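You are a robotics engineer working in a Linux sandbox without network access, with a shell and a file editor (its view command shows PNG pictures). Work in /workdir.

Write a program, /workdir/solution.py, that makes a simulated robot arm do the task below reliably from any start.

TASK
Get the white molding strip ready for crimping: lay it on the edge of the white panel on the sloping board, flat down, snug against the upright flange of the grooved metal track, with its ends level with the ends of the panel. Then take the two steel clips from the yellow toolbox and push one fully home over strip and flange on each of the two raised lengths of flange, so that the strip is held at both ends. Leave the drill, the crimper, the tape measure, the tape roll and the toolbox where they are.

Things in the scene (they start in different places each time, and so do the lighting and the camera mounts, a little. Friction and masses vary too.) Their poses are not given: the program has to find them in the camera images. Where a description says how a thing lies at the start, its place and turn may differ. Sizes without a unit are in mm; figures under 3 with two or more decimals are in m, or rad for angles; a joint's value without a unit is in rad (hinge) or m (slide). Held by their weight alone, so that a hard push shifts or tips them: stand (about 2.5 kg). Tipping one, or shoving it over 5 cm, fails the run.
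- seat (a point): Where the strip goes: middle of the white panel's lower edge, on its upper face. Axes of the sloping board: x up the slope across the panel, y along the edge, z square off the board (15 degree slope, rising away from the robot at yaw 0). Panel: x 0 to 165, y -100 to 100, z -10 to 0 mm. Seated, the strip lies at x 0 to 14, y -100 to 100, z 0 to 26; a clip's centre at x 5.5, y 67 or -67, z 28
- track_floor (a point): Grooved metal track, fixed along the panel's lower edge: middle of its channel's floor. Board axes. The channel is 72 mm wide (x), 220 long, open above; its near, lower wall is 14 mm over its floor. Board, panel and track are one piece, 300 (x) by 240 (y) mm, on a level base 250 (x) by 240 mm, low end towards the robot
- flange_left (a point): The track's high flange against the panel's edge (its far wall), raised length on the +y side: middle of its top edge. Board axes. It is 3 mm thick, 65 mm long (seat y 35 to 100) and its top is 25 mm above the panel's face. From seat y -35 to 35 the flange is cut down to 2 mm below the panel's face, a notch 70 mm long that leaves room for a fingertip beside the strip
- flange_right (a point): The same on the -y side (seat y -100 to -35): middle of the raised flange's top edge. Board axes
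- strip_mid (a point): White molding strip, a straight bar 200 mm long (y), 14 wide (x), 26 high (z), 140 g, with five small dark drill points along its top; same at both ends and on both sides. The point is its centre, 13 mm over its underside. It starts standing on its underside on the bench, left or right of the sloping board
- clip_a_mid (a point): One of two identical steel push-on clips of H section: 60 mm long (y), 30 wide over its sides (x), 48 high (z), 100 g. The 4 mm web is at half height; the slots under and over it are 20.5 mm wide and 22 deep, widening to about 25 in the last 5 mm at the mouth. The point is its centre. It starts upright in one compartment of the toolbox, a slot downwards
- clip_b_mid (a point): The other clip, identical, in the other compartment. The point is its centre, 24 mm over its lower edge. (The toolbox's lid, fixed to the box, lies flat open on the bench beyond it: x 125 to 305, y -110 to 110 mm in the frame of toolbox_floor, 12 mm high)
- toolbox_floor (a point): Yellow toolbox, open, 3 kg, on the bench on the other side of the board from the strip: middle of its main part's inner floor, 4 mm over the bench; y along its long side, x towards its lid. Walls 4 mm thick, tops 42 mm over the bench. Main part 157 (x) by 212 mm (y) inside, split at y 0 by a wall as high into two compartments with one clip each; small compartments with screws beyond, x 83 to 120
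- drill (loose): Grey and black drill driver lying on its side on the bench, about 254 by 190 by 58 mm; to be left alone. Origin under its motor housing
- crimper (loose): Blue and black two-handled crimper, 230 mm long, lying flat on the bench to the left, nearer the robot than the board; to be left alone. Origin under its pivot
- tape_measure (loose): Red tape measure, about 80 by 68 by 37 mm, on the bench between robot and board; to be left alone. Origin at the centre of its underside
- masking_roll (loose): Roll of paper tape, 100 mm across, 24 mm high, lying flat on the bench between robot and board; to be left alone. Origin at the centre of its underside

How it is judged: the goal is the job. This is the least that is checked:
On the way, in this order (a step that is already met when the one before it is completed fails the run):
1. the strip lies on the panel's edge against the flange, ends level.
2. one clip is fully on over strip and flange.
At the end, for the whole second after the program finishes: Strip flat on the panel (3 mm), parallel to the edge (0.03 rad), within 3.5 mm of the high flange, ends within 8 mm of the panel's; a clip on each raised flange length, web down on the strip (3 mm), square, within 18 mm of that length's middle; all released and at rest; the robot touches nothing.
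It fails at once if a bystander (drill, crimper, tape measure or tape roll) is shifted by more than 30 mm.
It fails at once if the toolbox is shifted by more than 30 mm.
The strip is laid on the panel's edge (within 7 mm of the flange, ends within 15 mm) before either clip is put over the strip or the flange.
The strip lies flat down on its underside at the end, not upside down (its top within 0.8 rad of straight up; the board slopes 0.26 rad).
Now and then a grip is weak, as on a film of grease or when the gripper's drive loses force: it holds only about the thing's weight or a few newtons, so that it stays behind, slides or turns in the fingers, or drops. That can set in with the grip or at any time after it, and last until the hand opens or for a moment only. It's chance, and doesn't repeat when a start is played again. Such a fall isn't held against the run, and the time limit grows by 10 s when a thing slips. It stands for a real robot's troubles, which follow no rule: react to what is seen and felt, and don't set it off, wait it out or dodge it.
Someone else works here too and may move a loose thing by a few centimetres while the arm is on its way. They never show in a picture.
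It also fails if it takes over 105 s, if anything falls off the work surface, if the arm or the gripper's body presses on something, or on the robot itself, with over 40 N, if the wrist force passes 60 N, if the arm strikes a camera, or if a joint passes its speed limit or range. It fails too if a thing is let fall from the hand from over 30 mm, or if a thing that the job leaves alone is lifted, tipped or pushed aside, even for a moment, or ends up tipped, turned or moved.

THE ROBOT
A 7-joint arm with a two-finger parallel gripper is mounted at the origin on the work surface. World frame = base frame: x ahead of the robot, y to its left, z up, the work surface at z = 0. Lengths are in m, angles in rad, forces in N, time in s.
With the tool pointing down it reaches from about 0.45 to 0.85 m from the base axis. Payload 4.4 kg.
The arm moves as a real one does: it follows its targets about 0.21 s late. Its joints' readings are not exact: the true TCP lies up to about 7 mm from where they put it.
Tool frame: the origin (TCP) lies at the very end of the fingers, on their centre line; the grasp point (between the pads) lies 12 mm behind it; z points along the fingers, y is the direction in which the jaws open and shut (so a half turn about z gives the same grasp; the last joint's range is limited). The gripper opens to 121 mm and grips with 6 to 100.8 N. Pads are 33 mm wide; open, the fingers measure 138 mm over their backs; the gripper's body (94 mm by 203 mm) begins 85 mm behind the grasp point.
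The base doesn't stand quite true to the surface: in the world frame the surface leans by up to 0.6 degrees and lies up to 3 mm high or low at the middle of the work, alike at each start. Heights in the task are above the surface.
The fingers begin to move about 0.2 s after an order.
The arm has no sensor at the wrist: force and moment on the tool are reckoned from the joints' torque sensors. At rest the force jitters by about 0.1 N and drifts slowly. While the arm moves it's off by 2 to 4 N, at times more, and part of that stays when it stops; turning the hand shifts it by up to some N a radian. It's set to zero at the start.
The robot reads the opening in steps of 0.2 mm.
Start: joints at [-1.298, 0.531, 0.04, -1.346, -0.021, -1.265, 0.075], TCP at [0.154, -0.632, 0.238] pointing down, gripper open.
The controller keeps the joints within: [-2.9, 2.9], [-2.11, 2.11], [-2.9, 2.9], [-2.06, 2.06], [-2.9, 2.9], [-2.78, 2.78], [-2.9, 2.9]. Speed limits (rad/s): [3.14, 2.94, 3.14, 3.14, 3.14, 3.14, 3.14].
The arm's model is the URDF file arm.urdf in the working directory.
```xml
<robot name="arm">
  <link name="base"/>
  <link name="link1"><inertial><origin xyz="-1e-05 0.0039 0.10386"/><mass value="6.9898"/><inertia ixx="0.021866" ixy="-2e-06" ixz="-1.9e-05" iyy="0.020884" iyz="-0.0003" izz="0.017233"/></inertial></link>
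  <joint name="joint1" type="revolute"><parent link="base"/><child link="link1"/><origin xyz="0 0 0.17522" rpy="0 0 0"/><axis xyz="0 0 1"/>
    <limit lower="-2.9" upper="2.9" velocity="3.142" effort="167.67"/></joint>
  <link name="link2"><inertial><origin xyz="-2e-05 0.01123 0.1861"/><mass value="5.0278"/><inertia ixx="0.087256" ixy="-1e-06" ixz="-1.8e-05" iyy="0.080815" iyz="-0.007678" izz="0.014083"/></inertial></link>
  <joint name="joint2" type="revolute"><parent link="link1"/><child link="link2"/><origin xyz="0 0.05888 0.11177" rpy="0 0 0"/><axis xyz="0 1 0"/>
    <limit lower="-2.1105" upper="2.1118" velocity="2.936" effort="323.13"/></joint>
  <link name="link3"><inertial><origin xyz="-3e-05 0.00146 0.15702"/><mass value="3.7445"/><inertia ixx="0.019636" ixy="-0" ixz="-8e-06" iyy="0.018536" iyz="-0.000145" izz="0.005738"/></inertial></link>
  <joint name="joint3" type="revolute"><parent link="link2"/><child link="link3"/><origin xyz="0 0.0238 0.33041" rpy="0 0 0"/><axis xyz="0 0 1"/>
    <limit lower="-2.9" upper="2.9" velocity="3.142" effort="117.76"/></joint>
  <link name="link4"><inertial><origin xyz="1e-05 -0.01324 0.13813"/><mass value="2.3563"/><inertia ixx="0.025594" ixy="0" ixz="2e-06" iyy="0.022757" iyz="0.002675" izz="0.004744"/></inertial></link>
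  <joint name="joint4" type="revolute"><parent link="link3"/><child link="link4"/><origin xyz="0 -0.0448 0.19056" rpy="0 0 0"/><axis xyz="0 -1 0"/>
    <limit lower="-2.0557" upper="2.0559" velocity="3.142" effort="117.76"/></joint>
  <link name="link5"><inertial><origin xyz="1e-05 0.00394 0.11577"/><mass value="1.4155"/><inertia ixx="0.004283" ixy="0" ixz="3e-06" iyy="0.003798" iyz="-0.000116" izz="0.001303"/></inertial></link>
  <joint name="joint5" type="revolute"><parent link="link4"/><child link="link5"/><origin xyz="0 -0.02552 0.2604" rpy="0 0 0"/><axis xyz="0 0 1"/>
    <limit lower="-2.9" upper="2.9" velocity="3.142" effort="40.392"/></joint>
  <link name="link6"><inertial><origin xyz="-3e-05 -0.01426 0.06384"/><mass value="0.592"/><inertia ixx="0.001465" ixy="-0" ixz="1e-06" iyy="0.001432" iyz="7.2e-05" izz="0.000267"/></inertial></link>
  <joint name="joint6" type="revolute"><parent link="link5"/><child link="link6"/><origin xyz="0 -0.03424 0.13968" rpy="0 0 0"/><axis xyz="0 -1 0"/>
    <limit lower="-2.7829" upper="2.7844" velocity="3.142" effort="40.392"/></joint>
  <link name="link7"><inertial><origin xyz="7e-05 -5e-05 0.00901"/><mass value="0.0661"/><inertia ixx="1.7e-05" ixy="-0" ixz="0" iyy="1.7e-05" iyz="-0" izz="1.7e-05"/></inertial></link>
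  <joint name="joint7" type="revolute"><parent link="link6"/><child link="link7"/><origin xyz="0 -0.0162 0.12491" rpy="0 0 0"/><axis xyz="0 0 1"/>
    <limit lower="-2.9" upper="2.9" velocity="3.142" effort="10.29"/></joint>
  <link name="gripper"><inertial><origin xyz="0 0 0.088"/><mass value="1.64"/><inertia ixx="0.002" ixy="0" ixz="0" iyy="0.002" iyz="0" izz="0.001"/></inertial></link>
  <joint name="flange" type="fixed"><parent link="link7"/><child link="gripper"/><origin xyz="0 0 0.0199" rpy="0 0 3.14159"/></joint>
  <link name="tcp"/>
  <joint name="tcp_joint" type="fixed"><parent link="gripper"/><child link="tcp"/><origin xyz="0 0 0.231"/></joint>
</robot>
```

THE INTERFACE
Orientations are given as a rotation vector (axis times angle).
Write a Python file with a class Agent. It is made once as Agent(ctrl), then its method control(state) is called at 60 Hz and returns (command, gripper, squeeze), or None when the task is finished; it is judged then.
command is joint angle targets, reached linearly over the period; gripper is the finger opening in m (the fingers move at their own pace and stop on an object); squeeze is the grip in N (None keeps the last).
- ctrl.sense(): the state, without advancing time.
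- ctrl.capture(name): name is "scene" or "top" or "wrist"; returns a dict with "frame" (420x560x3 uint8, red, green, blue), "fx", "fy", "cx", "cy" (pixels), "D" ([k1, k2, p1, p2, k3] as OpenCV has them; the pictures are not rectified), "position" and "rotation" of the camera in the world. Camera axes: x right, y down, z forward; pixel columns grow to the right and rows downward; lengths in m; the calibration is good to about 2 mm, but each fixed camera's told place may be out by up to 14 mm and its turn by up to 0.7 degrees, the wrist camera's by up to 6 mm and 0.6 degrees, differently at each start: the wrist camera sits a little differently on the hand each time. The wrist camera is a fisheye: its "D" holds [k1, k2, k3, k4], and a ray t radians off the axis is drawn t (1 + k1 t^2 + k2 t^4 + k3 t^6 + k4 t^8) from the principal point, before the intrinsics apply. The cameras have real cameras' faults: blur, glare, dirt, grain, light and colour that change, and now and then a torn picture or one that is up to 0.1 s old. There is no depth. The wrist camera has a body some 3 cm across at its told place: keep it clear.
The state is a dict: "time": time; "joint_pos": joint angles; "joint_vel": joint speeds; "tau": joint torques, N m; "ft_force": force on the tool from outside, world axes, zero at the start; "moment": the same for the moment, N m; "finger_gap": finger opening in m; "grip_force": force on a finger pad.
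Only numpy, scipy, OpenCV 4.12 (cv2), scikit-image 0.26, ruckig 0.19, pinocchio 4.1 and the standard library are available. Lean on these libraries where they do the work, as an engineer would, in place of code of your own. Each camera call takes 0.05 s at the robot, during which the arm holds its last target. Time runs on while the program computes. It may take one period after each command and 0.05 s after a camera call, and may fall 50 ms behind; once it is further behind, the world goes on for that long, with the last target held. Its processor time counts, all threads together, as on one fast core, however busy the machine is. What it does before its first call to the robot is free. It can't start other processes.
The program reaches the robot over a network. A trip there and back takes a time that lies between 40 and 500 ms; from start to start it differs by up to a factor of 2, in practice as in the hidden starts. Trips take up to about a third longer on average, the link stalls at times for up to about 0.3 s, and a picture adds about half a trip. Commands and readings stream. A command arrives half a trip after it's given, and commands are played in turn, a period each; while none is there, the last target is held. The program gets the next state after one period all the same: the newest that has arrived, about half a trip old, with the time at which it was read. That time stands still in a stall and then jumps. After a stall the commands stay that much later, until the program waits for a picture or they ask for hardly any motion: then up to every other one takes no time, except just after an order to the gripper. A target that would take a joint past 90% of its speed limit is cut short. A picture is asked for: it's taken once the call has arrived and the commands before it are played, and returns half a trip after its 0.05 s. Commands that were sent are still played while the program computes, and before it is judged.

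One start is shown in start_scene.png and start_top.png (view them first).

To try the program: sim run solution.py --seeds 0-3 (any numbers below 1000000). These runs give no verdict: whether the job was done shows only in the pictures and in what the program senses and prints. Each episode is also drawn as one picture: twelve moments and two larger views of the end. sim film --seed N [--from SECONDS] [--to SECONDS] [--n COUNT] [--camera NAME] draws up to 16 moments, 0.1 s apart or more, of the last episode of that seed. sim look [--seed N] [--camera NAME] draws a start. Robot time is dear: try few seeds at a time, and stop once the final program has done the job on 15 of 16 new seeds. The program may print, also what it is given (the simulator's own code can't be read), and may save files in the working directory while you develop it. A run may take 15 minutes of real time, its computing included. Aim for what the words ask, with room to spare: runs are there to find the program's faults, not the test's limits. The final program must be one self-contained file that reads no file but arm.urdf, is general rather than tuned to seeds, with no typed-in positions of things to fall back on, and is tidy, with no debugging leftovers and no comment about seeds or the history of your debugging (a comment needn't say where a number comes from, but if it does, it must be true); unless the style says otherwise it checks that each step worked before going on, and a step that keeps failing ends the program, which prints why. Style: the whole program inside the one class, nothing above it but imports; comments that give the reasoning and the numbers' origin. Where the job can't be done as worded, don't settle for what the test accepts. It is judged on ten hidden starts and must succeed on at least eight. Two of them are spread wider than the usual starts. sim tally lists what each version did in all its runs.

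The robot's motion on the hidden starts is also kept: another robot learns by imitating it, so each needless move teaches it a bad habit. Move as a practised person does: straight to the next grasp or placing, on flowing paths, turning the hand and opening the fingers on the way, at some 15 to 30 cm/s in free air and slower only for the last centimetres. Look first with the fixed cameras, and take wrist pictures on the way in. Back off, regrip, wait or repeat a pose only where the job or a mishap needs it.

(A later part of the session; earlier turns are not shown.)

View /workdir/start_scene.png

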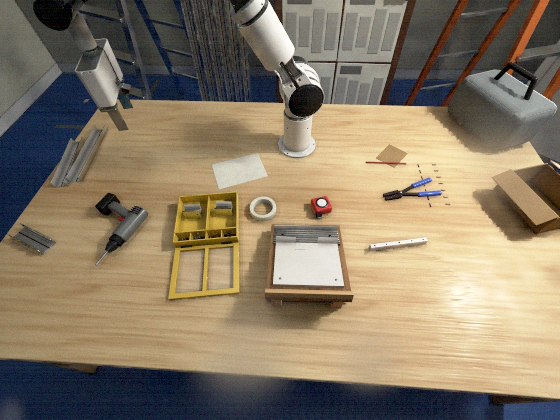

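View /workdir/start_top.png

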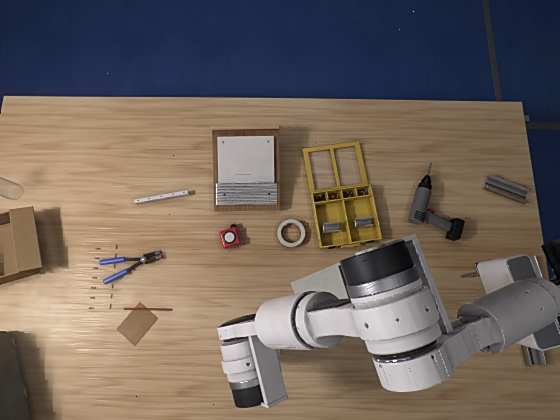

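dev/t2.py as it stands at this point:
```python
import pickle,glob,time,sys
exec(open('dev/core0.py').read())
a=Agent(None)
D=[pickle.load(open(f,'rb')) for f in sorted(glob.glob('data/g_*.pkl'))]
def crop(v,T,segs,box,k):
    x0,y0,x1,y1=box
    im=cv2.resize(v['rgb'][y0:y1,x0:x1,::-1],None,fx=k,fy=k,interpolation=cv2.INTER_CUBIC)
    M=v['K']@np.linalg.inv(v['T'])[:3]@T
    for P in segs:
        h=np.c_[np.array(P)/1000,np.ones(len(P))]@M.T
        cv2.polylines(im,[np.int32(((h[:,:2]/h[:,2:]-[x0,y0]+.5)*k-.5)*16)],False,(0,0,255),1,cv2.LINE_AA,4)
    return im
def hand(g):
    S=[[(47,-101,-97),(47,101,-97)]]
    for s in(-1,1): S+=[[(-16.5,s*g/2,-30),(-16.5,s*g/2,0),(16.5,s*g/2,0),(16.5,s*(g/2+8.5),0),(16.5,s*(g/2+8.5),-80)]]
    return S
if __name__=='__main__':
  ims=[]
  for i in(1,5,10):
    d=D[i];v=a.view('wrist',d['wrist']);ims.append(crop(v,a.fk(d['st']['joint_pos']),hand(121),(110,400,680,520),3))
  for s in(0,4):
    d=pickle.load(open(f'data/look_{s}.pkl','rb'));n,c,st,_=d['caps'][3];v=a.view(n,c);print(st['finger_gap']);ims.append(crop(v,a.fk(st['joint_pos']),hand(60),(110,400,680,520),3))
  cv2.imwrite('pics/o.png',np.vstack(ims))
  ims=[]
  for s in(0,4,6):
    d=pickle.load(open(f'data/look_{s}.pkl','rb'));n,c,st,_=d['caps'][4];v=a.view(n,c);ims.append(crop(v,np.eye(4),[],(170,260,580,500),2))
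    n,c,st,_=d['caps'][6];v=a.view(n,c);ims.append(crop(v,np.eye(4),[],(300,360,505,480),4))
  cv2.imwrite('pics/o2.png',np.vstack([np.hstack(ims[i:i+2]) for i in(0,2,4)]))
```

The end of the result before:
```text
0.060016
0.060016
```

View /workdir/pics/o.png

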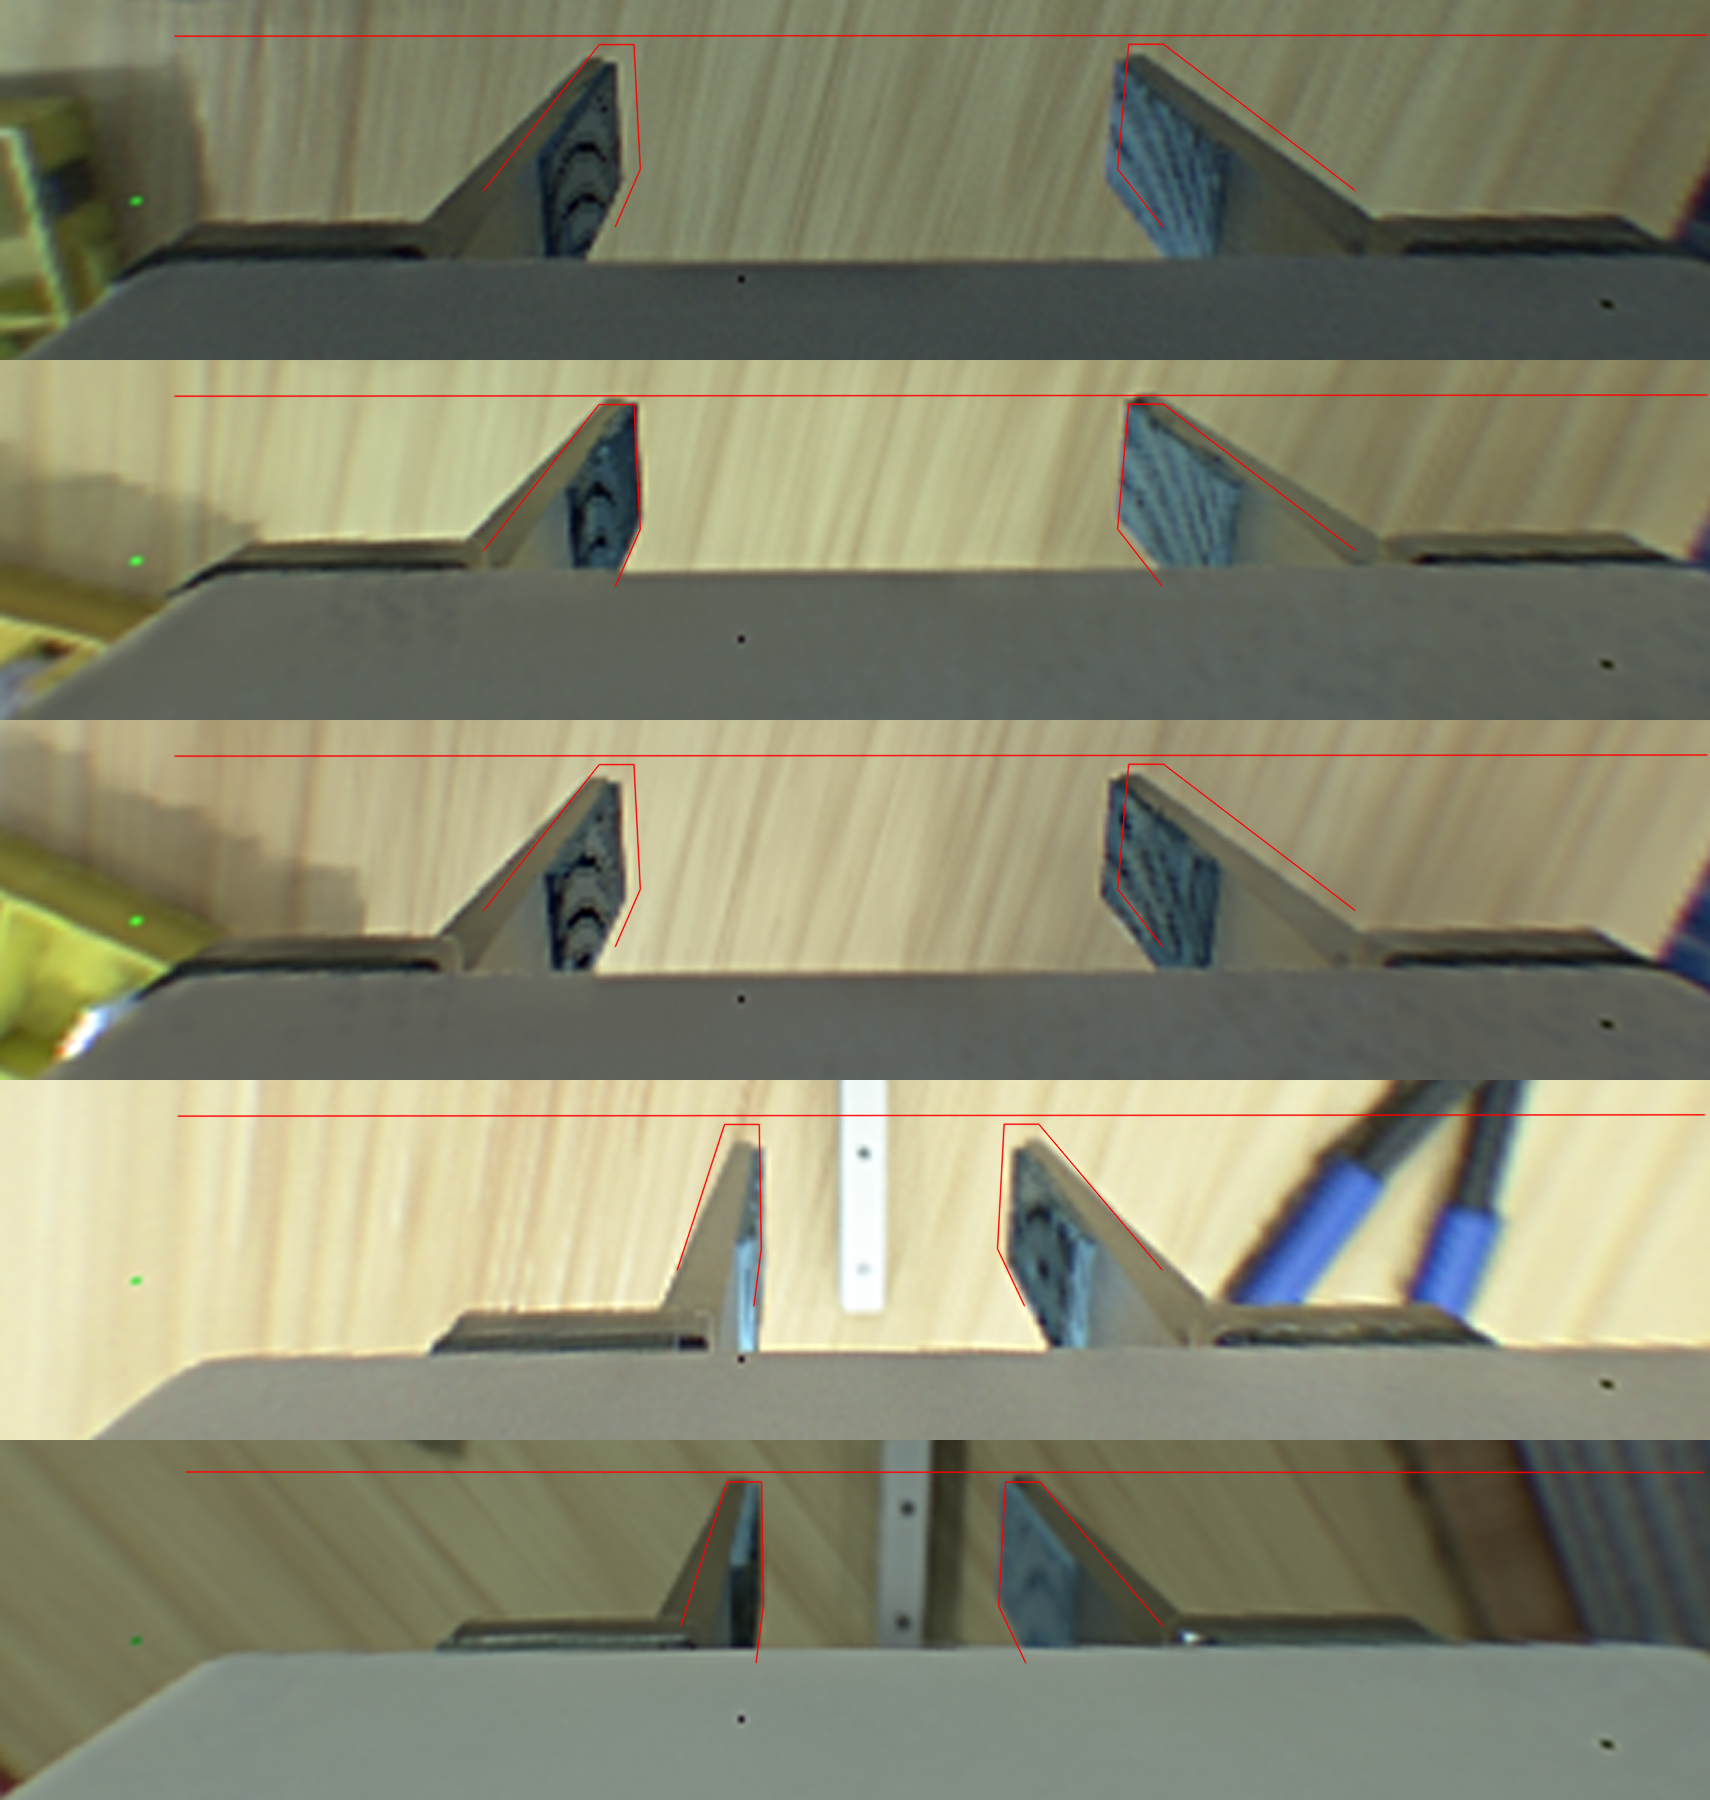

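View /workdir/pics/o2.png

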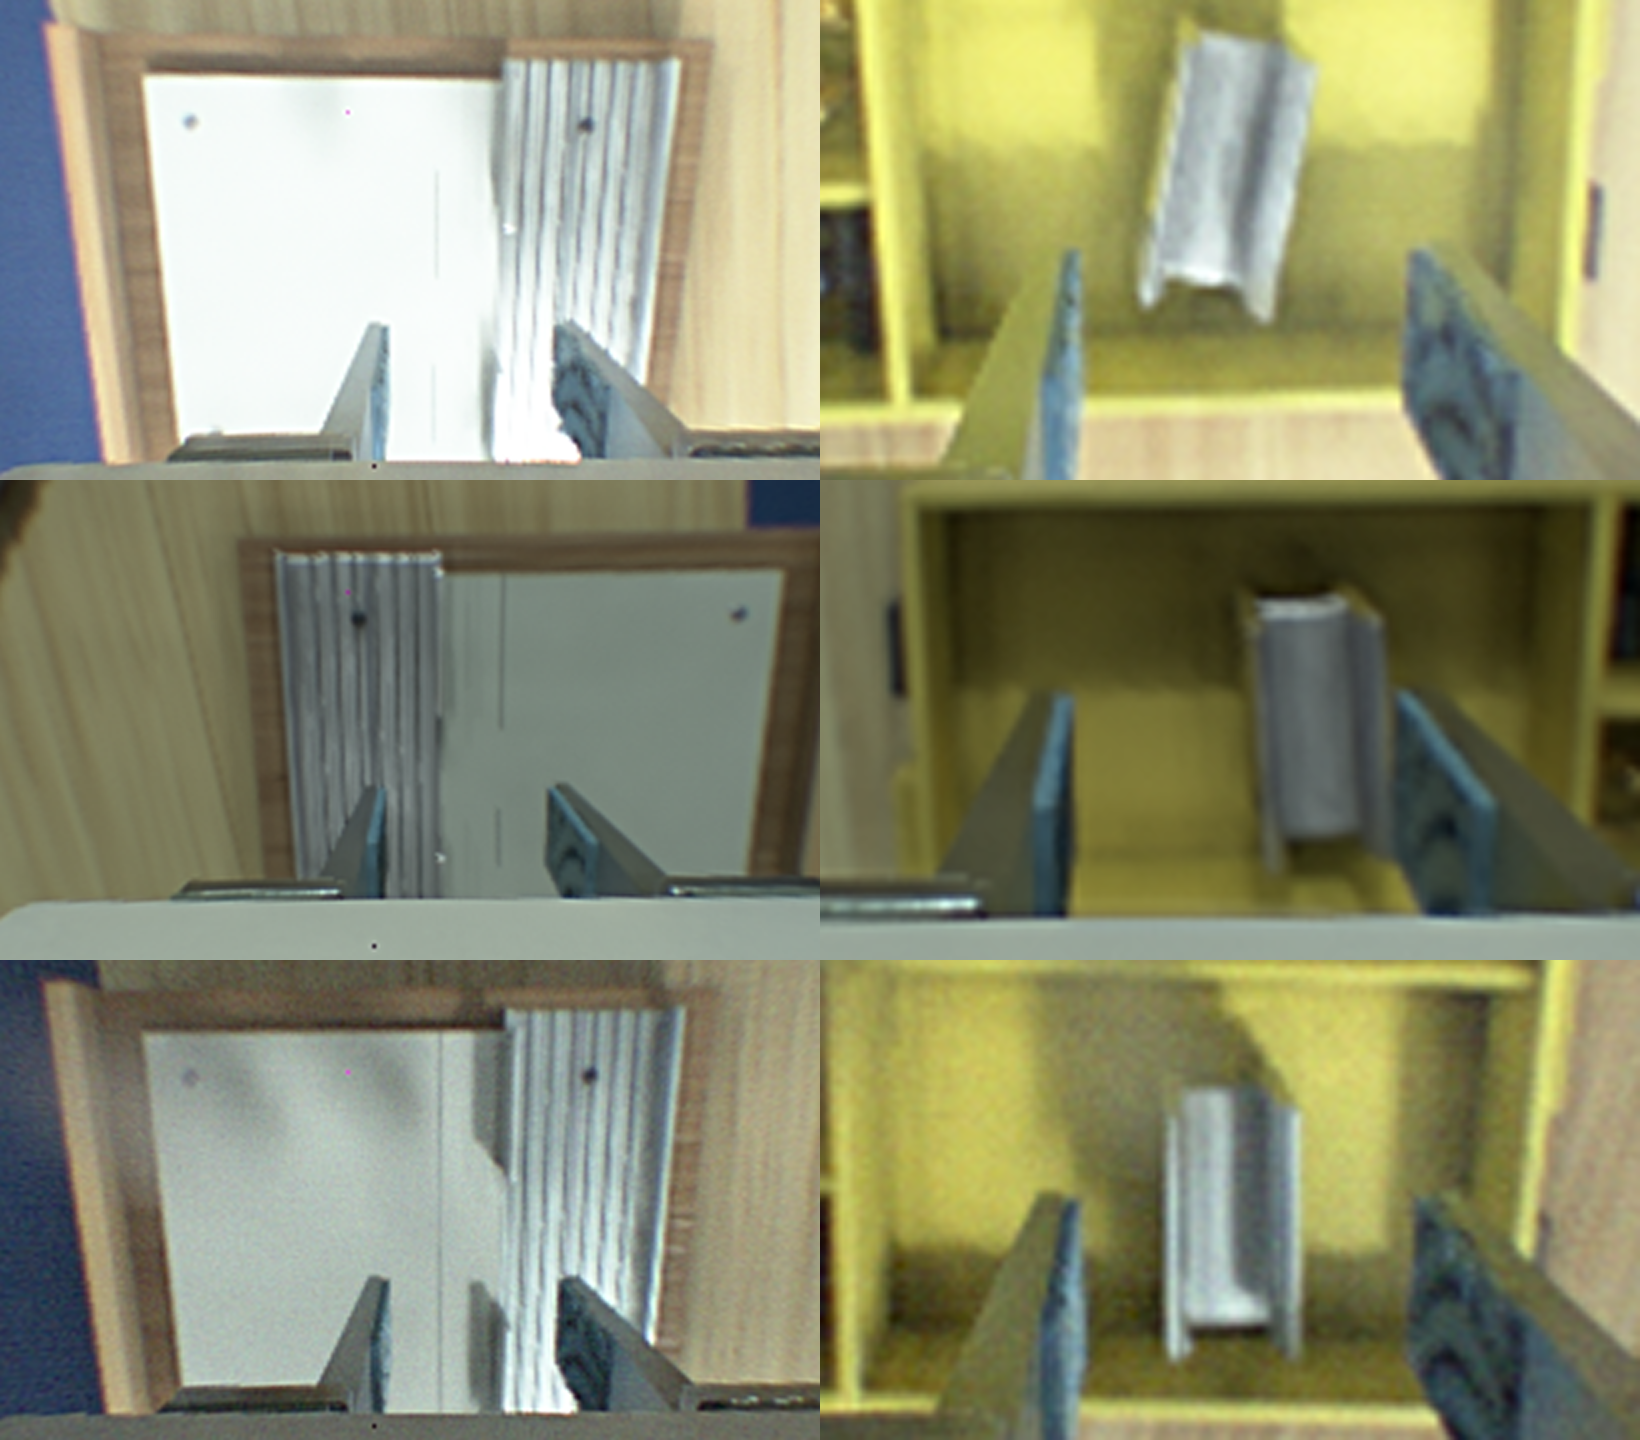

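```bash
cd /workdir; cat > dev/t3.py <<'E'
import pickle,glob,time,sys
exec(open('dev/t2.py').read().split("if __name__")[0])
from scipy.optimize import least_squares
def segs(p,g):
    w,y0,y1,x1,xc,zc,xb,zb,yb,dg=p;g=g/2+dg;S=[]
    # dark on the right-hand side in image when walking a->b handled by sign search
    for s in(-1,1):
        L=[((-13,g,0),(13,g,0)),((-w,g,-24),(-w,g,-4)),((w,g+y0,-5),(x1,g+y1,-75)),((xc,g+20,zc),(xc,g+40,zc))]
        for A,B in L:
            A=np.array(A)*[1,s,1];B=np.array(B)*[1,s,1];S.append((A,B) if s>0 else (B,A))
    S.append(((xb,-g+8,zb),(xb,g-16,zb)) )
    S.append(((xb,yb,zb-5),(xb,yb,zb-18)));S.append(((xb,-yb,zb-18),(xb,-yb,zb-5)))
    return np.array(S,float)/1000
def X(x):
    T=np.eye(4);T[:3,:3]=pin.exp3(x[3:]);T[:3,3]=x[:3];return T
def uv(v,C,P):
    h=(P-C[:3,3])@C[:3,:3]@v['K'].T;return h[...,:2]/h[...,2:]
def measure(v,C,S,r):
    A=uv(v,C,S[:,0]);B=uv(v,C,S[:,1]);t=(B-A)/np.linalg.norm(B-A,axis=1)[:,None];n=np.c_[-t[:,1],t[:,0]]
    P=A[:,None]+np.linspace(0,1,8)[None,:,None]*(B-A)[:,None]
    o=np.arange(-r,r+.1,.25);G=(P[:,:,None]+o[:,None]*n[:,None,None]).astype(np.float32).reshape(-1,len(o),2)
    f=cv2.remap(v['G'],G[...,0],G[...,1],cv2.INTER_CUBIC);g=-(f[:,4:]-f[:,:-4]);g[-16:]=abs(g[-16:]);k=g.argmax(1)
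    return G[np.arange(len(G)),k+2].reshape(-1,8,2).astype(float)
def res(v,C,S,m):
    A=uv(v,C,S[:,0]);B=uv(v,C,S[:,1]);t=(B-A)/np.linalg.norm(B-A,axis=1)[:,None];n=np.c_[-t[:,1],t[:,0]]
    return ((m-A[:,None])*n[:,None]).sum(-1)
obs=[]
for i,d in enumerate(D):
    v=a.view('wrist',d['wrist']);obs.append([i,v,121.1])
    v['C']=np.linalg.inv(a.fk(d['st']['joint_pos']))@v['T']
C0=np.mean([o[1]['C'] for o in obs],0);print(C0.round(5), Rotation.from_matrix(C0[:3,:3]).as_rotvec())
for s in(0,4,6):
    d=pickle.load(open(f'data/look_{s}.pkl','rb'));n,c,st,_=d['caps'][3];obs.append([s,a.view(n,c),60.])
for o in obs:o[1]['G']=cv2.GaussianBlur(o[1]['rgb'][...,:2].astype(np.float32).mean(2),(0,0),.8)
p=np.array([16.5,6,11.5,16.5,16.5,-88,34,-100,95,0]);x=np.zeros((12,6));p0=p.copy()
for r in(14,10,6,4,3,3,3):
    M=[measure(v,C0@X(x[i]),segs(p,g),r) for i,v,g in obs]
    def F(z):
        p=z[:10];x=z[10:].reshape(12,6)
        e=np.concatenate([res(v,C0@X(x[i]),segs(p,g),m).ravel() for (i,v,g),m in zip(obs,M)])/.6
        e=np.sign(e)*np.sqrt(np.log1p(e*e))
        return np.r_[e,(x/([.003]*3+[.005]*3)).ravel(),(p-p0)/np.array([.3,5,5,5,5,10,20,20,20,.3])]
    z=least_squares(F,np.r_[p,x.ravel()],x_scale='jac',max_nfev=15).x;p=z[:10];x=z[10:].reshape(12,6);print(p.round(2))
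print((x*1000).round(1));print((x*1000).mean(0),(x*1000).std(0))
for (i,v,g),m in zip(obs,M):print(np.median(res(v,C0@X(x[i]),segs(p,g),m),1).round(1))
ims=[]
for k in(1,5,6,12,13):
    i,v,g=obs[k];v=dict(v,T=C0@X(x[i]));ims.append(crop(v,np.eye(4),segs(p,g)*1000,(110,400,680,520),3))
cv2.imwrite('pics/o.png',np.vstack(ims))
E
python dev/t3.py
```

View /workdir/pics/o.png

```text
[[-8.4000e-04 -9.6998e-01 -2.4317e-01  8.0230e-02]
 [ 1.0000e+00 -7.4000e-04 -5.3000e-04 -1.6950e-02]
 [ 3.3000e-04 -2.4317e-01  9.6998e-01 -2.1096e-01]
 [ 0.0000e+00  0.0000e+00  0.0000e+00  1.0000e+00]] [-0.19251374 -0.19319674  1.56297613]
[ 16.07   7.33  11.72  16.12  23.46 -96.95  27.77 -76.46 106.52   0.24]
[ 16.1    7.42  11.58  16.21  22.27 -94.76  28.1  -75.31 105.3    0.29]
[ 16.11   7.44  11.72  16.12  24.38 -98.82  29.02 -77.15 103.58   0.26]
[ 16.11   7.49  11.48  16.29  23.73 -97.49  28.36 -75.16 104.63   0.22]
[ 16.08   7.48  11.56  16.24  24.64 -99.33  28.51 -75.73 104.73   0.24]
[ 16.17   7.26  11.54  16.19  24.7  -99.48  28.29 -74.96 104.77   0.21]
[ 16.12   7.42  11.56  16.21  24.59 -99.19  29.27 -76.97 103.06   0.21]
[[-2.6 -3.   2.5  3.2  5.1  5.1]
 [ 3.5 -2.   1.5  3.6  1.9  3.6]
 [-0.5 -0.5  3.6 -1.5  1.2  0.6]
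 [-0.5 -3.7 -0.5  1.2 -5.  -4.5]
 [ 0.5  1.7 -2.3 -3.7 -2.3  9.1]
 [-0.6  2.8 -2.5  3.3  1.7  6.1]
 [-1.5 -1.   5.6  2.6 -0.5  4.5]
 [ 1.2 -0.4  2.1  1.4 -0.3  3.6]
 [ 1.9 -1.5  2.4  1.7 -3.4 -6.3]
 [-2.1 -0.9  3.1 -4.5 -3.5  1.1]
 [ 3.2 -2.5 -2.  -0.2  3.3  4.2]
 [-1.5 -3.8 -1.5  1.2 -6.2 -5. ]]
[ 0.08363135 -1.22392343  0.99639987  0.7041094  -0.67561053  1.84682923] [1.91779181 1.92034908 2.55751061 2.57229454 3.31728103 4.6204258 ]
[ 0.  -0.   0.2  0.1 -0.1 -0.2  0.1 -0.1 -2.   0.9 -2.3]
[-0.   0.  -0.1  0.1 -0.  -0.2  0.1  0.2  0.1 -1.2  1.2]
[ 0.2 -0.  -0.   0.4  0.2  0.3  0.1 -0.2 -1.2  1.2 -0.6]
[-0.2 -0.1 -0.1 -0.  -0.2  0.   0.1  0.2  0.1 -0.2  0.1]
[-1.5  0.2 -2.5  0.2  2.6  2.6 -2.6 -1.3  0.7  0.9  2.2]
[-0.  -0.   0.  -0.  -0.  -0.   0.1 -0.1  1.  -0.3  0.4]
[-0.1  0.7  0.2 -0.4  0.2 -0.  -0.  -0.3 -0.1 -0.4  0.5]
[ 0.2 -0.  -0.2 -0.1  0.3  0.  -0.1 -0.1 -0.   1.2  2.1]
[-0.2  0.  -0.2 -0.1 -0.1  0.1  0.1  0.1  1.4  0.6  1.9]
[ 0.1 -0.1 -0.2  0.1  0.1  0.2  0.2 -0.  -1.3 -0.   0. ]
[-0.3 -0.1 -0.2  0.3 -0.2  0.2  0.1  0.1 -0.2  0.1 -0.3]
[-0.1 -0.3 -0.2 -0.  -0.   0.1  0.1 -0.2  0.8  0.2 -1.5]
[ 0.2 -0.1  0.1 -0.  -0.1  0.2  0.1  0.3 -0.1 -0.8 -0.9]
[-0.   0.   0.1 -0.3 -0.1 -0.4  0.5  0.4  1.1 -1.1 -0.4]
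[ 2.5  2.5  0.1  0.5  0.2 -0.1  0.1  0.2  1.3  0.4 -0.9]
```

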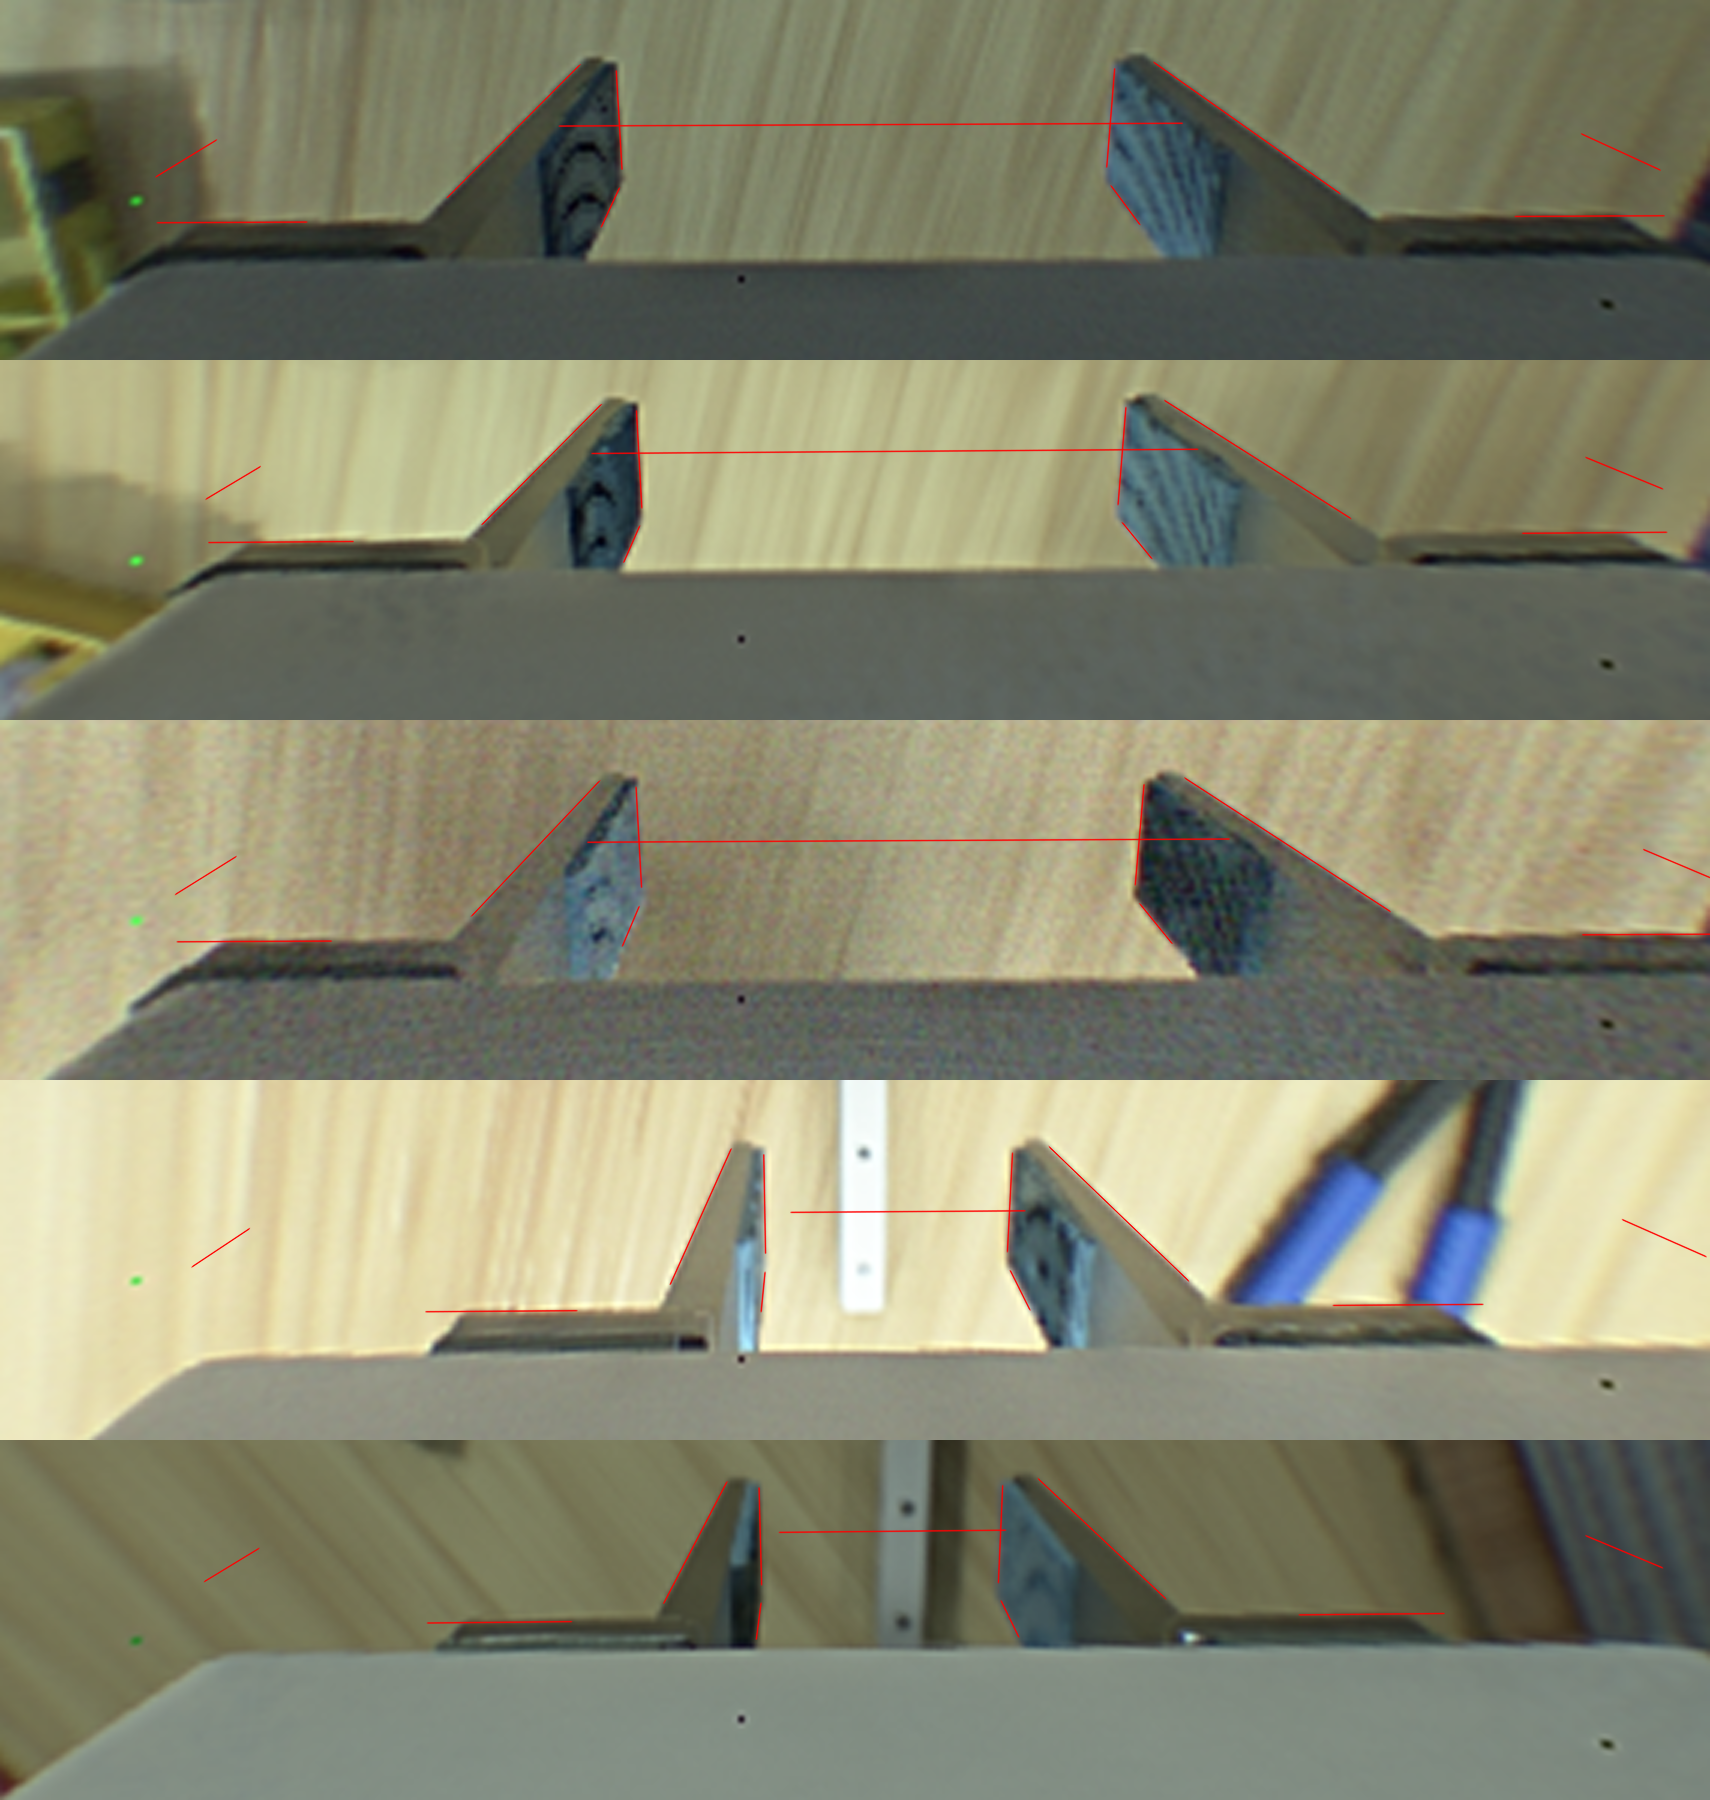

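```bash
cd /workdir; python - <<'E'
s=open('dev/t3.py').read()
s=s.replace("p=np.array([16.5,6,11.5,16.5,16.5,-88,34,-100,95,0])","p=np.array([16.2,7.4,11.5,16.2,24.6,-99,36,-135,64,0.2])")
s=s.replace("((xc,g+20,zc),(xc,g+40,zc))","((xc,g+14,zc),(xc,g+32,zc))").replace("((xb,-g+8,zb),(xb,g-16,zb))","((xb,-g*.35-10,zb),(xb,g*.35-10,zb))").replace("g[-16:]=abs(g[-16:])","g[-24:]=abs(g[-24:])")
s=s.replace("(14,10,6,4,3,3,3)","(20,14,10,8,6,4,3,3,3)").replace("(xb,yb,zb-5),(xb,yb,zb-18)","(xb,yb,zb-4),(xb,yb,zb-10)").replace("(xb,-yb,zb-18),(xb,-yb,zb-5)","(xb,-yb,zb-10),(xb,-yb,zb-4)").replace("(1,5,6,12,13)","(1,4,6,12,14)").replace("(110,400,680,520)","(110,400,720,520)")
open('dev/t3.py','w').write(s)
E
python dev/t3.py
```

View /workdir/pics/o.png

```text
[[-8.4000e-04 -9.6998e-01 -2.4317e-01  8.0230e-02]
 [ 1.0000e+00 -7.4000e-04 -5.3000e-04 -1.6950e-02]
 [ 3.3000e-04 -2.4317e-01  9.6998e-01 -2.1096e-01]
 [ 0.0000e+00  0.0000e+00  0.0000e+00  1.0000e+00]] [-0.19251374 -0.19319674  1.56297613]
[  16.01    7.49   11.87   16.16   30.65 -110.89   36.45 -130.47   71.03
    0.34]
[  16.1     7.49   11.61   16.27   24.32  -98.72   29.63 -118.55   85.54
    0.3 ]
[  16.02    7.66   11.42   16.54   21.03  -91.92   23.64 -107.72   97.58
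    0.26]
[  16.02    7.64   11.49   16.43   21.76  -93.51   26.17 -112.29   92.3
    0.26]
[  16.06    7.55   11.62   16.25   22.24  -94.51   26.1  -112.22   92.35
    0.26]
[  16.03    7.58   11.53   16.36   21.94  -93.83   26.14 -112.2    92.35
    0.24]
[  16.06    7.53   11.56   16.31   21.72  -93.47   26.12 -112.19   92.29
    0.23]
[  16.07    7.49   11.49   16.36   22.14  -94.27   26.15 -112.26   92.32
    0.26]
[  16.05    7.56   11.53   16.35   21.86  -93.73   26.08 -112.12   92.51
    0.28]
[[-2.4 -3.6  1.9  0.8  4.   5.6]
 [ 3.6 -2.   1.5  4.3  1.5  3.2]
 [-0.3 -0.1  3.6  1.5  0.6  2.5]
 [-0.  -4.1 -0.6  0.2 -7.  -4.1]
 [ 0.5  2.5 -3.3  0.8 -2.5  8.2]
 [-0.4  3.  -3.   4.6  0.6  5.8]
 [-2.1 -1.4  5.   0.6  1.7  4.1]
 [ 2.1 -0.2  2.   2.8 -4.1  5.3]
 [ 1.1 -1.5  2.4  2.   0.1 -6.6]
 [-2.8 -1.2  3.1 -5.8 -1.  -0.2]
 [ 3.4 -2.7 -2.5 -0.7  2.4  4.6]
 [-0.7 -4.2 -2.  -0.4 -9.1 -2.9]]
[ 0.17151358 -1.30049504  0.69476197  0.88310074 -1.05269563  2.12638247] [2.00930455 2.23224892 2.72378869 2.59137635 3.76549222 4.37822061]
[ 0.  -0.   0.   0.   0.2 -0.1 -0.  -0.3 -0.  -0.5 -0.6]
[-0.2 -0.2 -0.1 -0.  -0.1 -0.2  0.   0.   0.3  0.  -0.2]
[-0.1  0.1  0.1 -0.   0.   0.2  0.3 -0.1  0.  -0.1  0.3]
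[-0.3 -0.1 -0.2  0.2 -0.2  0.1 -0.1 -0.   0.   0.1 -0.2]
[-1.5  0.4 -2.3  1.   2.6  2.8 -3.1 -1.4 -2.7 -4.6 -1.3]
[-0.  -0.   0.  -0.1  0.  -0.1  0.1 -0.3  0.  -0.1 -0.2]
[-0.1  0.5 -0.2 -0.   0.4  0.  -0.   0.   0.1 -0.4 -1.5]
[ 0.1 -0.2  0.   0.   0.3 -0.   0.  -0.2  0.   0.1 -0.1]
[-0.2 -0.1 -0.3 -0.2 -0.  -0.   0.3  0.   0.1 -0.4  0.1]
[ 0.  -0.1 -0.2 -0.2 -0.1  0.3  0.1 -0.   0.  -0.1 -1. ]
[-0.1 -0.1 -0.2  0.1 -0.1  0.3  0.2 -0.   0.  -0.1  1. ]
[-0.2 -0.2 -0.1  0.   0.2 -0.1 -0.  -0.2  0.   0.3 -1.4]
[ 0.2 -0.1  0.   0.1  0.   0.2  0.1  0.5 -0.3  0.4  0.4]
[-0.  -0.   0.3  0.   0.  -0.3  0.3  0.4 -0.2  0.2  0. ]
[ 2.5  2.5 -0.   0.6  0.2 -0.   0.2  0.  -0.5  0.2  1. ]
```

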